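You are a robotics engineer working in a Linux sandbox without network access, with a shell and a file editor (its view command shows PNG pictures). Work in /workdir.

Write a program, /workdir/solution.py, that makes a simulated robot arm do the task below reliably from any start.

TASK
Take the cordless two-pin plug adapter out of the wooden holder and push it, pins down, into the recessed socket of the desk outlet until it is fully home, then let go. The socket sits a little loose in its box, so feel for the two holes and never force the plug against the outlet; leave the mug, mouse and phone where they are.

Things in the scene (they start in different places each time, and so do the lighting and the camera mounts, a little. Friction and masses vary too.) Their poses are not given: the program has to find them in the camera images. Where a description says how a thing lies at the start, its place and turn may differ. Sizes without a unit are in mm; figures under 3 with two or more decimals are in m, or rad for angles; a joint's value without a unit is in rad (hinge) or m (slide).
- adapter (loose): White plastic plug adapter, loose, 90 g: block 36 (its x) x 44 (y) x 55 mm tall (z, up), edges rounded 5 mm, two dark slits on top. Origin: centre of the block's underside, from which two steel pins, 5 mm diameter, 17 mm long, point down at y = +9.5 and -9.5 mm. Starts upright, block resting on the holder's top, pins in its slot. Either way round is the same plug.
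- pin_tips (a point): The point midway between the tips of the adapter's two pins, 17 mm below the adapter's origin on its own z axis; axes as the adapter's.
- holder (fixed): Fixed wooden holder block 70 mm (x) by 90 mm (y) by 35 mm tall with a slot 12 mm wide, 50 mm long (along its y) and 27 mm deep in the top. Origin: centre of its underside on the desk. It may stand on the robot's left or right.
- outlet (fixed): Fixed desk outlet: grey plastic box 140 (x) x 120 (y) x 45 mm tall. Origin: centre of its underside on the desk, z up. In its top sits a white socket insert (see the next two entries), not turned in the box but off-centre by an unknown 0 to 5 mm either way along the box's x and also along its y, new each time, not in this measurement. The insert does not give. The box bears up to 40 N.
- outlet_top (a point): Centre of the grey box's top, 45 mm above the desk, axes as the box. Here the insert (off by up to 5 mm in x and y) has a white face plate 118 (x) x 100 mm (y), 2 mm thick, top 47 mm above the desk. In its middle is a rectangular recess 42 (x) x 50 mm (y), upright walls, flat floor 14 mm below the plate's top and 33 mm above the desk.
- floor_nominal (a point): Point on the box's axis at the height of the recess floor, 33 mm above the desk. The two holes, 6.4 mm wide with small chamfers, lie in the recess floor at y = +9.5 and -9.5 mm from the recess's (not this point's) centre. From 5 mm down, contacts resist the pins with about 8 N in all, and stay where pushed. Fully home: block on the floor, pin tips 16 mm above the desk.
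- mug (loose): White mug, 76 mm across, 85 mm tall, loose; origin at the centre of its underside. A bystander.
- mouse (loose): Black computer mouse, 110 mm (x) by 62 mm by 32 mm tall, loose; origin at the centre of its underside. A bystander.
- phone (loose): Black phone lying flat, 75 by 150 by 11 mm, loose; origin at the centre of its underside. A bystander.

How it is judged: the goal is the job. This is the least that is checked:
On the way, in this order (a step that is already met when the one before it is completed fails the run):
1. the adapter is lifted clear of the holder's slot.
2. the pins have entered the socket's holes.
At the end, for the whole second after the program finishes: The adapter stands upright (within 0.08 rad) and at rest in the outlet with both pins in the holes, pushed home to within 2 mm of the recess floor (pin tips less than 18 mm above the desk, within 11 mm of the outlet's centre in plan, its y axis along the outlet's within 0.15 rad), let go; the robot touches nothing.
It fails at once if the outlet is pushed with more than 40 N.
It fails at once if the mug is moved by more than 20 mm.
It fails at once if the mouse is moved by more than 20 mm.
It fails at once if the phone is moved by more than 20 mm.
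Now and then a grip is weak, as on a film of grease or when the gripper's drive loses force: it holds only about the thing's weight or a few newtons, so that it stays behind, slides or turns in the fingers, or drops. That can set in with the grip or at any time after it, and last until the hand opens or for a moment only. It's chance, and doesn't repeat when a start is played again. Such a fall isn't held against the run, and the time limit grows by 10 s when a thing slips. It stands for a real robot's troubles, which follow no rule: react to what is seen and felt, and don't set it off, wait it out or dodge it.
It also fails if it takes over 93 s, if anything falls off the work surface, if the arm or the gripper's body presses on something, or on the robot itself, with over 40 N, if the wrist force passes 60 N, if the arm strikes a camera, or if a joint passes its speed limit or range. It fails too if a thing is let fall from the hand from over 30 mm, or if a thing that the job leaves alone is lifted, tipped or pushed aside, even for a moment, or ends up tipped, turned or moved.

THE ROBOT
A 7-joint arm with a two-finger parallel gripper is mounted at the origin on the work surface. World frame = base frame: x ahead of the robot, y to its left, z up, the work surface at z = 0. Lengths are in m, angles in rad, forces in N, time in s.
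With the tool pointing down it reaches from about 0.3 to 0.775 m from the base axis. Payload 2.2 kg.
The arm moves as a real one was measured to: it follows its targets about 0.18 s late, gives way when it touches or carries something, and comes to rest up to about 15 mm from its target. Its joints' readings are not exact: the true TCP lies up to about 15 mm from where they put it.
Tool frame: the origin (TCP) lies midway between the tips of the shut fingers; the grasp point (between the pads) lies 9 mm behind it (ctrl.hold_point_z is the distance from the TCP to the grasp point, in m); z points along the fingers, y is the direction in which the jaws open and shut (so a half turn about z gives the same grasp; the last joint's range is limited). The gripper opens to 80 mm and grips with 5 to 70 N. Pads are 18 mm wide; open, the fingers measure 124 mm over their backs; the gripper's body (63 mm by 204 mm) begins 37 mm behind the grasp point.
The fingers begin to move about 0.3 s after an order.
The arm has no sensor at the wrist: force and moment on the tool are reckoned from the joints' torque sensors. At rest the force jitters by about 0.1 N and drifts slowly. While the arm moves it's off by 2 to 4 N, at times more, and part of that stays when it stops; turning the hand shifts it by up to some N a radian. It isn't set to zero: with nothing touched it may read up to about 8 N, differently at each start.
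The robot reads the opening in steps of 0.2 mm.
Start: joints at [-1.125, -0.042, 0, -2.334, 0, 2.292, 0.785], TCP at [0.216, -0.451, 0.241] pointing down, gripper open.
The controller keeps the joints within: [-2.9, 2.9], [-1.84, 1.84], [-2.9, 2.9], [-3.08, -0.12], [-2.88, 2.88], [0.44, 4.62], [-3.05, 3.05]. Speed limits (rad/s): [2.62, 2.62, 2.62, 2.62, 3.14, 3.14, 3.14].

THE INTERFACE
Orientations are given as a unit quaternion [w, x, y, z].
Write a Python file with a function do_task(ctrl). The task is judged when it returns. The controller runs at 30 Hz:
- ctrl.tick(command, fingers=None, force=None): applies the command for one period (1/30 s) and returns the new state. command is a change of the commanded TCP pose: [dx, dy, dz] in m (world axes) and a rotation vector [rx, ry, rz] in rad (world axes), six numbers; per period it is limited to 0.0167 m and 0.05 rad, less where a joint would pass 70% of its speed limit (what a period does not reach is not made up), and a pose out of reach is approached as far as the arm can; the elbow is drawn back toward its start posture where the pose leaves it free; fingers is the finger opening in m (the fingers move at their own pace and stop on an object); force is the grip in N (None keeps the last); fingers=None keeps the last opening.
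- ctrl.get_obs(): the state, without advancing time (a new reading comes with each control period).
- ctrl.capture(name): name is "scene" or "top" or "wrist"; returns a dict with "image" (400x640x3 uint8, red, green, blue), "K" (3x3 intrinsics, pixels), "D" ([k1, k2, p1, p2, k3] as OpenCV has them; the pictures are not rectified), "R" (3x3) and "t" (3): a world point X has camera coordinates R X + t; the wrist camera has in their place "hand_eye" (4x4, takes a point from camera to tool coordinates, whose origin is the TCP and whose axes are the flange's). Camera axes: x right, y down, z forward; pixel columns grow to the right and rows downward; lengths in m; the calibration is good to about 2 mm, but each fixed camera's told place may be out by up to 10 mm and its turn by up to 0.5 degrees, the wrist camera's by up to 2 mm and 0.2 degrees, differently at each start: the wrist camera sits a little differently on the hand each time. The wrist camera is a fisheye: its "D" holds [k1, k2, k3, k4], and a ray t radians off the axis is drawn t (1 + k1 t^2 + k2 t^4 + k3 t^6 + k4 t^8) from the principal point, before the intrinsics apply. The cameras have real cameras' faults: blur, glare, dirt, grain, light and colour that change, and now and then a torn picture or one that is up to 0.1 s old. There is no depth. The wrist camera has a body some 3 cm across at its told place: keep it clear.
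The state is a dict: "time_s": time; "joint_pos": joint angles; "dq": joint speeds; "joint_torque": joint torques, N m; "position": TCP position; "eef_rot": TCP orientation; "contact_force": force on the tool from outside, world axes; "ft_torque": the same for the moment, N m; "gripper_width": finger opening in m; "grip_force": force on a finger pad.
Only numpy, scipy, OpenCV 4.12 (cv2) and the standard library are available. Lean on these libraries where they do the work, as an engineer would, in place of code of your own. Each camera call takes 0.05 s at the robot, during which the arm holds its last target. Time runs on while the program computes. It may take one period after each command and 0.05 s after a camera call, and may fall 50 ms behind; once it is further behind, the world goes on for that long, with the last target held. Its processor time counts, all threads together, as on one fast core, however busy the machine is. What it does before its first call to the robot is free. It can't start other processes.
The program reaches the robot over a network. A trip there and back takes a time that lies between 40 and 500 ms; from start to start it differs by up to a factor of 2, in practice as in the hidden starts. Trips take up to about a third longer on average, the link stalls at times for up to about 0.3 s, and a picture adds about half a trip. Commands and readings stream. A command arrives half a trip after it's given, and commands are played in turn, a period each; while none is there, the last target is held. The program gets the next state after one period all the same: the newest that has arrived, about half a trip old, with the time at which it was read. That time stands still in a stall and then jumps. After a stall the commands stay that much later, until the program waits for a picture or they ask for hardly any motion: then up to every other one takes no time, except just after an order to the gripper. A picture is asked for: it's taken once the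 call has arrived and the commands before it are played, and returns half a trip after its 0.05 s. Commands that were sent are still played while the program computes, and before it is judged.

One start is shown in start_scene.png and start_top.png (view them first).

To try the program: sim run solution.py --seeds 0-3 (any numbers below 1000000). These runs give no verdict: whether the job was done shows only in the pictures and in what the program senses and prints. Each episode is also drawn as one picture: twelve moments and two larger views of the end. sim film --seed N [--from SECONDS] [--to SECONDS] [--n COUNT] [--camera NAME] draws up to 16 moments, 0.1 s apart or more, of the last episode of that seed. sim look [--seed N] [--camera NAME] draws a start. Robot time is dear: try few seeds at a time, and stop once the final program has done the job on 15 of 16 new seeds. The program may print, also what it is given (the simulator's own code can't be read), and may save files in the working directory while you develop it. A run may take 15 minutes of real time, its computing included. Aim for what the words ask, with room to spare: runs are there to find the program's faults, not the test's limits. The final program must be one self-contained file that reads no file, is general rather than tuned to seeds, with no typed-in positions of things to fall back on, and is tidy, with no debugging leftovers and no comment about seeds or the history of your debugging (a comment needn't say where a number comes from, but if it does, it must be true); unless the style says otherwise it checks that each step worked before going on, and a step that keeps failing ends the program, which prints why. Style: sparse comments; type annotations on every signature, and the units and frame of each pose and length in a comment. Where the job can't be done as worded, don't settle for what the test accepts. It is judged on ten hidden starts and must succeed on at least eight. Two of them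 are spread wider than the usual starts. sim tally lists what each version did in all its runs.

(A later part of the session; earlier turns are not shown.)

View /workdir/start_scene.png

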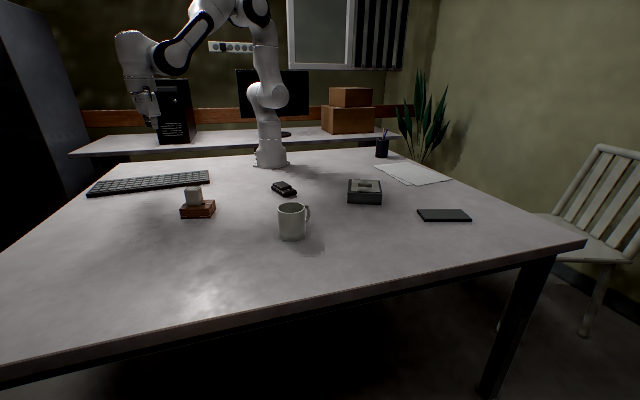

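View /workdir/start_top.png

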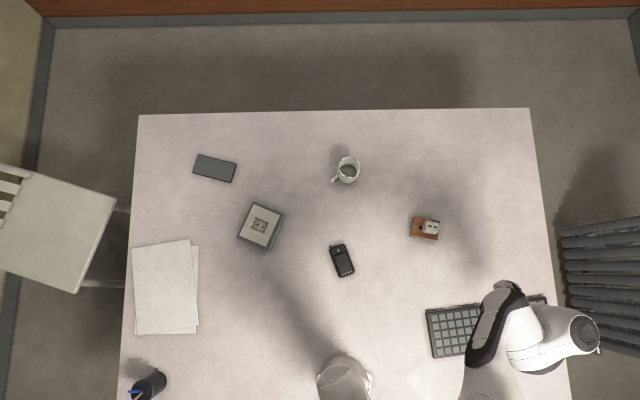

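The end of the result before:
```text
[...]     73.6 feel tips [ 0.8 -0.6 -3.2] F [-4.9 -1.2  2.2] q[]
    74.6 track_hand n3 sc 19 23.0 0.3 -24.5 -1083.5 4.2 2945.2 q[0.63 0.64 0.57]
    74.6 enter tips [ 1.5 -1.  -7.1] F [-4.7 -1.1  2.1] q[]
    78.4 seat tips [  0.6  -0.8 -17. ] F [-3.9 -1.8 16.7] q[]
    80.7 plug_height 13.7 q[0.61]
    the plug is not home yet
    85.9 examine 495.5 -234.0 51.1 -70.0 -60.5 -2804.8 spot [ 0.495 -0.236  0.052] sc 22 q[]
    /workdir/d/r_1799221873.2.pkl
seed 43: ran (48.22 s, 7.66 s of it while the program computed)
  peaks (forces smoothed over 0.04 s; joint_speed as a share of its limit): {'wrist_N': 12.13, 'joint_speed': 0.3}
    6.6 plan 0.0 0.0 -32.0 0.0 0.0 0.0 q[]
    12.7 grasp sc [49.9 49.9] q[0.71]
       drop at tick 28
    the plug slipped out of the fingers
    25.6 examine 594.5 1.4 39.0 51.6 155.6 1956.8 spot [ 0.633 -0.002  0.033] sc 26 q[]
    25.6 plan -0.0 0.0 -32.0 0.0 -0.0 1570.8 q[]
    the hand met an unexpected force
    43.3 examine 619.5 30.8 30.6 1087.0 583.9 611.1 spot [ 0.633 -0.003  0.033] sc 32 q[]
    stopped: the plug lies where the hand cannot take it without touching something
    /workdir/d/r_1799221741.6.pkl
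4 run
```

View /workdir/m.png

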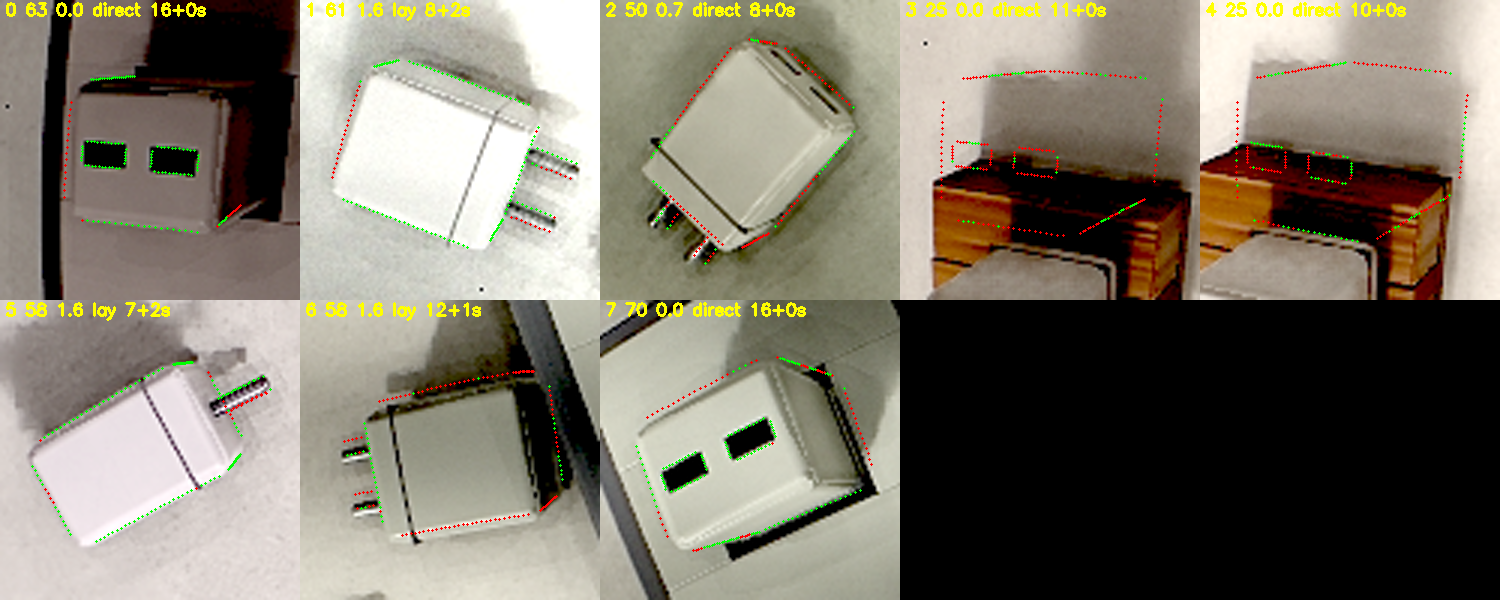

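```bash
cd /workdir; cat part1.py
```

```bash
cd /workdir; cat part2.py
```

```bash
cd /workdir; cat part3.py
```

```bash
cd /workdir; cat devtail.py show.py t12.py extra3.py; ls d | tail -8
```

```text
"""Take the plug adapter out of its holder and push it home in the desk outlet.

Lengths are in m, angles in rad, forces in N, times in s. A pose is a 4x4 matrix. "World" is
the base frame as the joint readings give it. The socket frame lies on the recess floor midway
between the holes, z up; the plug frame is the adapter's own, z away from the pins.
"""
from itertools import product
from typing import Any, Callable, Iterator, NamedTuple, Optional, Sequence

import cv2
import numpy as np
from numpy.linalg import inv, norm
from scipy.spatial.transform import Rotation

Array = np.ndarray
Box = tuple[Array, Array, Array]  # pose, then lower and upper corner (m) in that pose's frame
Match = tuple[Array, float]  # pose, and how well it agrees with a picture

cv2.setNumThreads(1)
RNG = np.random.default_rng(0)
DT = 1 / 30

PLUG_HALF = np.array([0.018, 0.022, 0.0275])  # m, plug frame
PLUG_ROUNDING = 0.005  # m
OUTLINE_INSET = 0.00015  # m by which the outline in a picture falls short of the true one
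PLUG_HEIGHT, SEAM_HEIGHT = 0.055, 0.012  # m, plug frame
PIN_LENGTH, PIN_RADIUS, PIN_Y = 0.017, 0.0025, 0.0095  # m, plug frame
SLIT_X, SLIT_Y, SLIT_OFFSET, SLIT_RISE = 0.006, 0.012, 0.0095, 0.0002  # m, plug frame
HOLDER_TOP, FLOOR_HEIGHT, PLATE_TOP = 0.035, 0.033, 0.047  # m above the desk
MUG_HEIGHT, MUG_REACH = 0.085, 0.05  # m; the reach from its axis allows a little for the handle
MOUSE_HEIGHT = 0.032  # m
RECESS_DEPTH = PLATE_TOP - FLOOR_HEIGHT  # m
DESK_CENTRE, DESK_HALF, DESK_CELL = (0.525, 0.0), (0.375, 0.6), 0.004  # m, world: searched area
NEAR, FAR = 0.28, 0.8  # m from the base: the arm's working range


class Failure(Exception):
    """A step that cannot be completed."""


# ---------------------------------------------------------------- geometry

def pose(position: Sequence[float] = (0, 0, 0), rotvec: Sequence[float] = (0, 0, 0)) -> Array:
    """Pose from a position (m) and a rotation vector (rad); also takes stacks of them."""
    position, rotation = np.asarray(position), Rotation.from_rotvec(rotvec).as_matrix()
    out = np.zeros(np.broadcast_shapes(position.shape[:-1], rotation.shape[:-2]) + (4, 4))
    out[..., :3, :3], out[..., :3, 3], out[..., 3, 3] = rotation, position, 1
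    return out


def apply(frame: Array, points: Array) -> Array:
    """Points (m) given in a frame, expressed in that frame's parent."""
    return points @ np.swapaxes(frame[..., :3, :3], -1, -2) + frame[..., None, :3, 3]


def difference(goal: Array, start: Array) -> Array:
    """Shift (m) and rotation vector (rad) from start to goal, in their parent's axes."""
    turn = Rotation.from_matrix(goal[:3, :3] @ start[:3, :3].T).as_rotvec()
    return np.r_[goal[:3, 3] - start[:3, 3], turn]


def displaced(start: Array, change: Array) -> Array:
    """The inverse of difference(); also takes stacks."""
    out = pose(start[..., :3, 3] + change[..., :3], change[..., 3:6])
    out[..., :3, :3] = out[..., :3, :3] @ start[..., :3, :3]
    return out


def raised(frame: Array, height: float) -> Array:
    """The pose moved by height (m) along its parent's z."""
    return pose((0, 0, height)) @ frame


def heading(frame: Array) -> float:
    """Yaw (rad) of a roughly level frame."""
    return float(np.arctan2(frame[1, 0], frame[0, 0]))


def azimuth(frame: Array) -> float:
    """Bearing (rad) of a world pose from the base."""
    return float(np.arctan2(frame[1, 3], frame[0, 3]))


def wrapped(angle: float) -> float:
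    return (angle + np.pi) % (2 * np.pi) - np.pi


def tilt(axis: Array) -> Array:
    """Rotation vector (rad) that takes the z axis straight to a unit axis."""
    sine = np.hypot(axis[0], axis[1])
    return np.array([-axis[1], axis[0], 0]) * np.arctan2(sine, axis[2]) / max(sine, 1e-9)


def facing_out(frame: Array) -> Array:
    """Of a world pose and its half turn about z, the one whose x points away from the base."""
    return frame if frame[:2, 0] @ frame[:2, 3] > 0 else frame @ HALF_TURN


def blocked(points: Array, eye: Array, boxes: Sequence[Box]) -> Array:
    """Which points (m) a box hides from the eye (m); all in one frame."""
    hidden = np.zeros(points.shape[:-1], bool)
    for frame, lower, upper in boxes:
        start = apply(inv(frame), eye[None])[0]
        rays = np.moveaxis(apply(inv(frame).astype(points.dtype), points), -1, 0)
        enter, leave = 0.0, 1.0
        for ray, at, low, high in zip(rays, start.tolist(), lower.tolist(), upper.tolist()):
            a, b = (low - at) / (ray - at + 1e-9), (high - at) / (ray - at + 1e-9)
            enter, leave = np.maximum(enter, np.minimum(a, b)), np.minimum(leave, np.maximum(a, b))
        hidden |= enter < leave
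    return hidden


def box_distance(points: Array, box: Box) -> Array:
    """Distance (m) of points from a box; all in one frame."""
    frame, lower, upper = box
    local = apply(inv(frame), points)
    return norm(local - np.clip(local, lower, upper), axis=-1)


HALF_TURN = pose(rotvec=(0, 0, np.pi))
FLIP = pose(rotvec=(np.pi, 0, 0))  # the tool's axes in those of a thing below it
TIPS = pose((0, 0, -PIN_LENGTH))  # midpoint of the pin tips, plug frame
CENTRE = pose((0, 0, PLUG_HALF[2]))  # middle of the block, plug frame


# ---------------------------------------------------------------- edge models
# An edge model has a row per sample: point (m), tangent and outward direction in the thing's
# frame, then contrast (+1 brighter inside, -1 darker inside, 0 unknown) and weight.

Model = Callable[[Array], Array]


def rectangle(centre: Sequence[float], size: Sequence[float], step: float, contrast: int) -> Array:
    """Edge model of a level rectangle; centre, size and sample step in m."""
    rows = []
    for axis in (0, 1):
        tangent, reach = np.eye(3)[1 - axis], size[1 - axis] / 2 - 0.0012
        for out in (np.eye(3)[axis], -np.eye(3)[axis]):
            for along in np.linspace(-reach, reach, max(2, round(size[1 - axis] / step))):
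                point = centre + out * size[axis] / 2 + along * tangent
                rows.append([*point, *tangent, *out, contrast, 1])
    return np.array(rows)


SOCKET_EDGES = np.vstack([rectangle((0, 0, RECESS_DEPTH), (0.118, 0.100), 0.003, 1),
                          rectangle((0, 0, RECESS_DEPTH), (0.042, 0.050), 0.002, -1)])


def socket_model(eye: Array) -> Array:
    """Edge model of the face plate and the recess's rim, the same from any eye (m)."""
    return SOCKET_EDGES


def plug_edges(eyes: Array, step: float, rough: bool) -> Array:
    """Edge models of the plug, sampled every step (m), as seen from eyes (m, plug frame).

    With rough, the seam and the creases are added: they tell poses apart but are not exact.
    """
    count, core, parts = len(eyes), PLUG_HALF - PLUG_ROUNDING, []

    def add(middle: Array, axis: int, reach: float, out: Array, contrast: int, weight: Array) -> None:
        along = np.linspace(-reach, reach, max(2, round(2 * reach / step)))
        part = np.zeros((count, len(along), 11), np.float32)
        part[..., :3], part[..., 6:9] = middle[..., None, :], out[..., None, :]
        part[..., axis] += along
        part[..., 3 + axis], part[..., 9], part[..., 10] = 1, contrast, weight[:, None]
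        parts.append(part)

    def grazing(middle: Array, axis: int, radius: float) -> list[Array]:
        i, j, sight = (axis + 1) % 3, (axis + 2) % 3, eyes - middle
        bearing = np.arctan2(sight[:, j], sight[:, i])
        spread = np.arccos(np.minimum(radius / np.hypot(sight[:, i], sight[:, j]), 1))
        return [np.outer(np.cos(a), np.eye(3)[i]) + np.outer(np.sin(a), np.eye(3)[j])
                for a in (bearing + spread, bearing - spread)]

    for axis in range(3):
        for signs in ((0, 1, 1), (0, 1, -1), (0, -1, 1), (0, -1, -1)):
            corner = np.roll(signs, axis)
            middle = CENTRE[:3, 3] + corner * core
            left, right = grazing(middle, axis, PLUG_ROUNDING)
            out = np.where((left * corner >= 0).all(1)[:, None], left, right)
            crease = rough & (((eyes - middle) * corner > 0.03).sum(1) == 2)
            weight = np.where(crease, 0.5, (out * corner >= 0).all(1))
            place = np.where(crease[:, None], corner / np.sqrt(2), out)
            add(middle + (PLUG_ROUNDING - OUTLINE_INSET) * place, axis, core[axis] - 0.001, out, 0,
                weight)
    for side in (1, -1):
        middle = np.array([0, side * PIN_Y, -PIN_LENGTH / 2 - 0.001])
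        for out in grazing(middle, 2, PIN_RADIUS):
            add(middle + PIN_RADIUS * out, 2, PIN_LENGTH / 2 - 0.002, out, -1, np.ones(count))
            pin = parts[-1][..., :3]
            sight = eyes[:, None] - pin
            crossing = pin - sight * pin[..., 2:] / np.maximum(sight[..., 2:], 1e-6)
            parts[-1][..., 10] = (abs(crossing[..., :2]) > PLUG_HALF[:2] - 0.001).any(-1)
        slit = rectangle((0, side * SLIT_OFFSET, PLUG_HEIGHT), (SLIT_X, SLIT_Y), 0.7 * step, -1)
        slit = np.tile(slit.astype(np.float32), (count, 1, 1))
        slit[..., 2] += SLIT_RISE * (((eyes[:, None] - slit[..., :3]) * slit[..., 6:9]).sum(-1) < 0)
        slit[..., 10] = 1.5 * (eyes[:, 2] - PLUG_HEIGHT > 0.25 * norm(eyes, axis=1))[:, None]
        parts.append(slit)
    for axis in (0, 1) if rough else ():
        face = np.sign(eyes[:, axis:axis + 1]) * PLUG_HALF * np.eye(3)[axis] + (0, 0, SEAM_HEIGHT)
        facing = abs(eyes[:, axis]) - PLUG_HALF[axis] > 0.65 * norm(eyes, axis=1)
        for out in (np.eye(3)[2], -np.eye(3)[2]):
            add(face + 0.001 * out, 1 - axis, core[1 - axis], out, -1, 0.6 * facing)
    return np.concatenate(parts, axis=1)


def plug_model(eye: Array) -> Array:
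    """Dense edge model of the plug for one eye (m, plug frame).

    Shading blurs the block's outline, so above its foot the outline counts less than the slits.
    """
    edges = plug_edges(eye[None], 0.0015, False)[0]
    edges[(edges[:, 9] == 0) & (edges[:, 2] > PLUG_ROUNDING), 10] *= 0.3
    return edges


def plug_box(plug: Array) -> Box:
    """The block of a plug at the given pose, with a little margin."""
    return plug @ CENTRE, -PLUG_HALF - 0.0005, PLUG_HALF + 0.0005


# ---------------------------------------------------------------- pictures

class View:
    """A picture with its camera's world pose; for the wrist, tool is the TCP's world pose."""

    def __init__(self, shot: dict[str, Any], tool: Optional[Array] = None,
                 opening: float = 0.0) -> None:
        self.rgb = shot["image"].astype(np.float32)
        self.grey = cv2.cvtColor(self.rgb, cv2.COLOR_RGB2GRAY)
        self.intrinsics, self.distortion = np.asarray(shot["K"]), np.asarray(shot["D"])
        self.shot, self.tool, self.opening = shot, tool, opening
        self.screens: list[Box] = []
        if tool is None:
            self.to_camera = pose(shot["t"], Rotation.from_matrix(shot["R"]).as_rotvec())
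        else:
            self.to_camera = inv(tool @ shot["hand_eye"])
            finger = (np.array([-0.011, opening / 2 + 0.001, -0.06]),  # m, tool frame
                      np.array([0.011, opening / 2 + 0.024, 0.001]))
            body = np.array([-0.032, -0.102, -0.15]), np.array([0.032, 0.102, -0.056])
            self.screens = [(tool, *finger), (tool @ HALF_TURN, *finger), (tool, *body)]
        self.eye = inv(self.to_camera)[:3, 3]  # m, world

    def in_tool_frame(self) -> "View":
        """The same wrist picture with the tool frame in place of the world."""
        return View(self.shot, np.eye(4), self.opening)

    def project(self, points: Array) -> Array:
        """Pixels of world points (m). Written out, as OpenCV's is too slow for the pose search."""
        local = apply(self.to_camera.astype(points.dtype), points)
        x, y, z = np.moveaxis(local.astype(np.float32), -1, 0)
        terms = self.distortion.astype(np.float32)
        if self.tool is None:
            k1, k2, p1, p2, k3 = terms
            x, y = x / z, y / z
            r = x * x + y * y
            gain = 1 + r * (k1 + r * (k2 + r * k3))
            u = x * gain + 2 * p1 * x * y + p2 * (r + 2 * x * x)
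            v = y * gain + 2 * p2 * x * y + p1 * (r + 2 * y * y)
        else:
            k1, k2, k3, k4 = terms
            off_axis = np.sqrt(x * x + y * y) + 1e-9
            angle = np.arctan2(off_axis, z)
            t = angle * angle
            gain = angle * (1 + t * (k1 + t * (k2 + t * (k3 + t * k4)))) / off_axis
            u, v = x * gain, y * gain
        (fx, _, cx), (_, fy, cy), _ = self.intrinsics.astype(np.float32)
        return np.stack([fx * u + cx, fy * v + cy], -1)

    def edge_pixels(self, frame: Array, edges: Array) -> tuple[Array, Array]:
        """Pixels and outward image normals of an edge model at a world pose."""
        pixels = self.project(apply(frame, edges[..., :3]))
        tangent = self.project(apply(frame, edges[..., :3] + 1e-3 * edges[..., 3:6])) - pixels
        sight = apply(inv(frame), self.eye[None]) - edges[..., :3]
        side = np.sign((np.cross(edges[..., 3:6], edges[..., 6:9]) * sight).sum(-1))
        scale = side / (np.hypot(tangent[..., 0], tangent[..., 1]) + 1e-9)
        return pixels, np.stack([tangent[..., 1] * scale, -tangent[..., 0] * scale], -1)

    def plan(self, centre: Sequence[float], half: Sequence[float],
             cell: float) -> tuple[Array, Array]:
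        """The picture laid onto a level patch (m, world), and the world point of each cell."""
        xs, ys = (np.arange(c - h, c + h, cell) for c, h in zip(centre, half))
        grid = np.stack(np.meshgrid(xs, ys, [centre[2]], indexing="ij"), -1)[:, :, 0]
        return sample(self.rgb, self.project(grid)), grid


def sample(image: Array, pixels: Array, method: int = cv2.INTER_LINEAR) -> Array:
    return cv2.remap(image, pixels.astype(np.float32), None, method,
                     borderMode=cv2.BORDER_REPLICATE)


def find_edges(view: View, frame: Array, edges: Array,
               reach: float) -> tuple[Array, Array, Array, Array]:
    """Pixel, normal, strength and contrast sign of the best edge within reach (px) of each sample."""
    pixels, normals = view.edge_pixels(frame, edges)
    steps = np.arange(-reach - 1.5, reach + 1.51, 0.25)
    lines = pixels[:, None] + steps[:, None] * normals[:, None]
    along = normals[:, None, ::-1] * (1, -1)
    profile = sum(sample(view.grey, lines + k * along, cv2.INTER_CUBIC) for k in (-1, 0, 1)) / 3
    profile = cv2.GaussianBlur(profile, (13, 1), 2.0)
    fall, level = profile[:, :-4] - profile[:, 4:], (profile[:, :-4] + profile[:, 4:]) / 2
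    steps, contrast = steps[2:-2], edges[:, 9:10]
    size = np.where(contrast == 0, abs(fall), fall * contrast)
    peak = np.pad((size[:, 1:-1] > size[:, :-2]) & (size[:, 1:-1] >= size[:, 2:]), ((0, 0), (1, 1)))
    score = peak * size / np.sqrt(np.maximum(level, 0) + 8) * np.exp(-0.5 * (steps / reach) ** 2)
    row, best = np.arange(len(edges)), score.argmax(1).clip(1, len(steps) - 2)
    before, at, after = (size[row, best + k] for k in (-1, 0, 1))
    vertex = np.clip(0.5 * (before - after) / np.minimum(before - 2 * at + after, -1e-6), -1, 1)
    found = pixels + (steps[best] + 0.25 * vertex)[:, None] * normals
    return found, normals, np.clip((score[row, best] - 0.2) / 0.6, 0, 1), np.sign(fall[row, best])


def fit(views: Sequence[View], guess: Array, model: Model, spread: Sequence[float],
        reaches: Sequence[float], screens: Sequence[Box] = ()) -> Match:
    """World pose that lays a model on the pictures' edges, and the share of it that matches.

    spread is the doubt in the guess along and about the world's axes (m, rad); reaches are the search
    ranges (px) of the passes. A seventh unknown is how far bright areas bleed into dark ones (px).
    """
    x, prior = np.zeros(7), np.r_[spread, 0.2] ** -2.0
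    for reach in reaches:
        frame, models = displaced(guess, x), []
        for view in views:
            edges = model(apply(inv(frame), view.eye[None])[0])
            hidden = blocked(apply(frame, edges[:, :3]), view.eye, [*view.screens, *screens])
            models.append(edges[(edges[:, 10] > 0) & ~hidden])
        if min(map(len, models)) < 12:
            return guess, 0.0
        hits = [find_edges(view, frame, edges, reach) for view, edges in zip(views, models)]
        found, normals, strength, sign = map(np.concatenate, zip(*hits))
        trust = 2 * strength * np.concatenate(models)[:, 10]

        def residual(state: Array) -> Array:
            at = displaced(guess, state)
            pixels = np.concatenate([v.project(apply(at, m[:, :3])) for v, m in zip(views, models)])
            return ((pixels - found) * normals).sum(1) + state[6] * sign

        miss = residual(x)
        slope = np.stack([(residual(x + 2e-4 * e) - miss) / 2e-4 for e in np.eye(7)], 1)
        for tightness in (2, 3, 4, 5):
            weight = trust / (1 + (miss * tightness / reach) ** 2) ** 2
            normal = slope.T @ (weight[:, None] * slope) + np.diag(prior)
            x = x - np.linalg.solve(normal, slope.T @ (weight * miss) + prior * x)
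            miss = residual(x)
    return displaced(guess, x), float(np.mean((abs(miss) < 0.8) & (strength > 0.05)))


def score_plug(view: View, plugs: Array, blur: float, screens: Sequence[Box] = ()) -> Array:
    """How well each world pose of the plug matches the picture's edges, smoothed by blur (px)."""
    smooth = cv2.GaussianBlur(np.sqrt(view.grey + 3), (0, 0), blur)
    slope = np.dstack([cv2.Sobel(smooth, -1, *d, scale=blur / 8) for d in ((1, 0), (0, 1))])
    size = cv2.magnitude(slope[..., 0], slope[..., 1])
    slope /= cv2.magnitude(size, 0.03 + 0.8 * cv2.GaussianBlur(size, (0, 0), 5))[..., None]
    plugs = plugs.astype(np.float32)
    edges = plug_edges(apply(inv(plugs), view.eye[None])[:, 0], 0.005, True)
    edges = edges[:, edges[..., 10].any(0)]
    pixels, normals = view.edge_pixels(plugs, edges)
    rise = (sample(slope, pixels) * normals).sum(-1)
    match = np.where(edges[..., 9] == 0, abs(rise), -1.5 * edges[..., 9] * rise) * abs(rise)
    seen = ~blocked(apply(plugs, edges[..., :3]), view.eye, [*view.screens, *screens])
    return ((match - 0.2) * edges[..., 10] * seen).sum(1)


def mutated(plugs: Array, spread: Sequence[float], copies: int = 1) -> Array:
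    """Copies of plug poses moved at random about the block's centre; spread in m, rad, world."""
    plugs = np.tile(plugs, (copies, 1, 1))
    noise = RNG.normal(size=(len(plugs), 6)) * spread * RNG.uniform(0.2, 1.3, (len(plugs), 1))
    return displaced(plugs @ CENTRE, noise) @ inv(CENTRE)


def refine_plugs(view: View, plugs: Array, spread: Sequence[float], blurs: Sequence[float],
                 screens: Sequence[Box] = ()) -> tuple[Array, Array]:
    """Each world pose of the plug improved by trial in rounds of less blur (px), and its score."""
    family = np.arange(len(plugs))
    for blur in blurs:
        trials = np.concatenate([plugs, mutated(plugs, np.multiply(spread, blur / blurs[0]), 50)])
        scores = score_plug(view, trials, blur, screens).reshape(-1, len(plugs))
        plugs = trials[scores.argmax(0) * len(plugs) + family]
    return plugs, scores.max(0)


def search_plug(view: View, guesses: Array, spread: Sequence[float], blurs: Sequence[float],
                screens: Sequence[Box] = (), starts: int = 8) -> tuple[Array, Array]:
    """The most promising distinct guesses (world poses), refined, and their scores; best first."""
    chunks = np.array_split(guesses, len(guesses) // 500 + 1)
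    scores = np.concatenate([score_plug(view, chunk, blurs[0], screens) for chunk in chunks])
    marks, chosen = apply(guesses, np.array([(0, 0, -PIN_LENGTH), (0.018, 0.022, PLUG_HEIGHT)])), []
    for _ in range(starts):
        chosen.append(scores.argmax())
        scores[norm(marks - marks[chosen[-1]], axis=-1).max(1) < 3 * max(spread[:3])] = -np.inf
    plugs, scores = refine_plugs(view, guesses[chosen], spread, blurs, screens)
    order = np.argsort(-scores)
    return plugs[order], scores[order]


def stencil(size: Sequence[float], yaw: float, cell: float, half: float, y: float = 0.0) -> Array:
    """Plan-view mask of a rectangle (m), shifted by y (m) and turned by yaw (rad)."""
    steps = np.arange(-round(half / cell), round(half / cell) + 1) * cell
    a, b = np.meshgrid(steps, steps, indexing="ij")
    u, v = np.cos(yaw) * a + np.sin(yaw) * b, np.cos(yaw) * b - np.sin(yaw) * a - y
    cover = [np.clip((s / 2 - abs(w)) / cell + 0.5, 0, 1) for s, w in zip(size, (u, v))]
    return (cover[0] * cover[1]).astype(np.float32)


def average(image: Array, mask: Array) -> Array:
    return cv2.filter2D(image, -1, mask / mask.sum())


def correlate(rgb: Array, pattern: Array, mask: Array) -> Array:
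    """Masked normalised correlation of log brightness, damped where the picture is flat."""
    image = np.log(cv2.cvtColor(rgb, cv2.COLOR_RGB2GRAY) + 10)
    pattern = (pattern - (pattern * mask).sum() / mask.sum()) * mask
    variance = np.maximum(average(image ** 2, mask) - average(image, mask) ** 2, 0) + 0.003
    return cv2.filter2D(image, -1, pattern) / np.sqrt(variance * mask.sum() * (pattern ** 2).sum())


def best_matches(grid: Array, yaws: Array, score: Callable[[float], Array]) -> list[Match]:
    """The three best separate level world poses over plan cells and yaws (rad)."""
    scores, matches = np.array([score(yaw) for yaw in yaws]), []
    for _ in range(3):
        turn, row, column = np.unravel_index(scores.argmax(), scores.shape)
        matches.append((pose(grid[row, column], (0, 0, yaws[turn])), float(scores.max())))
        scores[:, norm(grid - grid[row, column], axis=-1) < 0.08] = -np.inf
    return matches


def match_socket(view: View, centre: Array, half: Sequence[float], cell: float,
                 yaws: Array) -> list[Match]:
    """Likely world poses of the socket within a level patch (m, world)."""
    rgb, grid = view.plan((*centre[:2], PLATE_TOP), half, cell)

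    def score(yaw: float) -> Array:
        plate, recess, box = (stencil(size, yaw, cell, 0.092)
                              for size in ((0.118, 0.100), (0.042, 0.050), (0.138, 0.118)))
        return correlate(rgb, plate - 0.6 * recess, box)

    return [(raised(top, -RECESS_DEPTH), match) for top, match in best_matches(grid, yaws, score)]


def match_holder(view: View, centre: Array, half: Sequence[float], cell: float,
                 yaws: Array) -> list[Match]:
    """Likely world poses of the holder's top within a level patch (m, world)."""
    rgb, grid = view.plan((*centre[:2], HOLDER_TOP), half, cell)
    warmth = (rgb[..., 0] - rgb[..., 2]) / (rgb.sum(2) + 60)

    def score(yaw: float) -> Array:
        plug, top, around = (stencil(size, yaw, cell, 0.08)
                             for size in ((0.036, 0.044), (0.07, 0.09), (0.10, 0.12)))
        wood = average(warmth, top - plug)
        outer, inner = wood - average(warmth, around - top), wood - average(warmth, plug)
        return outer + inner + 2 * np.minimum(outer, inner)

    return best_matches(grid, yaws, score)


def match_slits(view: View, near: Array) -> Match:
    """Rough world pose of an upright plug close to the world pose near, and its score."""
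    rgb, grid = view.plan(near[:3, 3] + (0, 0, PLUG_HEIGHT), (0.065, 0.065), 0.001)

    def score(yaw: float) -> Array:
        slits = sum(stencil((SLIT_X, SLIT_Y), yaw, 0.001, 0.023, y)
                    for y in (SLIT_OFFSET, -SLIT_OFFSET))
        return correlate(rgb, -slits, stencil((0.022, 0.038), yaw, 0.001, 0.023))

    top, quality = best_matches(grid, heading(near) + np.linspace(-0.45, 0.45, 13), score)[0]
    return raised(top, -PLUG_HEIGHT), quality


def local_contrast(views: Sequence[View]) -> tuple[Array, Array]:
    """Log brightness of the desk's cells against their surroundings, and their world points (m)."""
    plans = [view.plan((*DESK_CENTRE, 0.03), DESK_HALF, DESK_CELL) for view in views]
    grey = cv2.cvtColor(np.median([rgb for rgb, _ in plans], axis=0), cv2.COLOR_RGB2GRAY)
    background = cv2.medianBlur(grey.astype(np.uint8), 51).astype(np.float32)
    return np.log((grey + 10) / (background + 10)), plans[0][1]


def changed_spots(old: Array, new: Array, grid: Array, allowed: Array) -> Iterator[Array]:
    """The two allowed points (m) of a grid at which its contrast has most clearly changed."""
    drift = cv2.medianBlur(np.clip(128 + 200 * (new - old), 0, 255).astype(np.uint8), 31)
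    change = cv2.GaussianBlur(new - old, (0, 0), 0.7) - (drift - 128.0) / 200
    clutter = cv2.morphologyEx(old, cv2.MORPH_GRADIENT, np.ones((3, 3), np.uint8))
    evidence = np.minimum(np.maximum(-change, 0.3 * change) / (1 + 2 * clutter), 0.15)
    energy = cv2.GaussianBlur(evidence * allowed, (0, 0), 4)
    for _ in range(2):
        peak = np.unravel_index(energy.argmax(), energy.shape)
        around = norm(grid - grid[peak], axis=-1) < 0.07
        yield grid[around & (energy >= 0.5 * energy[peak])].mean(0)
        energy[around] = 0


def find_mug(view: View) -> Array:
    """World point (m) of the mug's mouth: a bright ring around a darker disc."""
    rgb, grid = view.plan((*DESK_CENTRE, MUG_HEIGHT), DESK_HALF, DESK_CELL)
    x, y = np.mgrid[-11:12, -11:12] * DESK_CELL
    radius, bearing = np.hypot(x, y), np.arctan2(y, x)
    image = np.log(cv2.cvtColor(rgb, cv2.COLOR_RGB2GRAY) + 10)
    inside = average(image, (radius < 0.026).astype(np.float32))
    arcs = [(abs(radius - 0.036) < 0.003) & (np.cos(bearing - a) > 0.9) for a in np.arange(7) * 0.9]
    rim = np.min([average(image, arc.astype(np.float32)) for arc in arcs], axis=0)
    return grid[np.unravel_index(((rim - inside) * (grid[..., 0] > NEAR)).argmax(), rim.shape)]
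```

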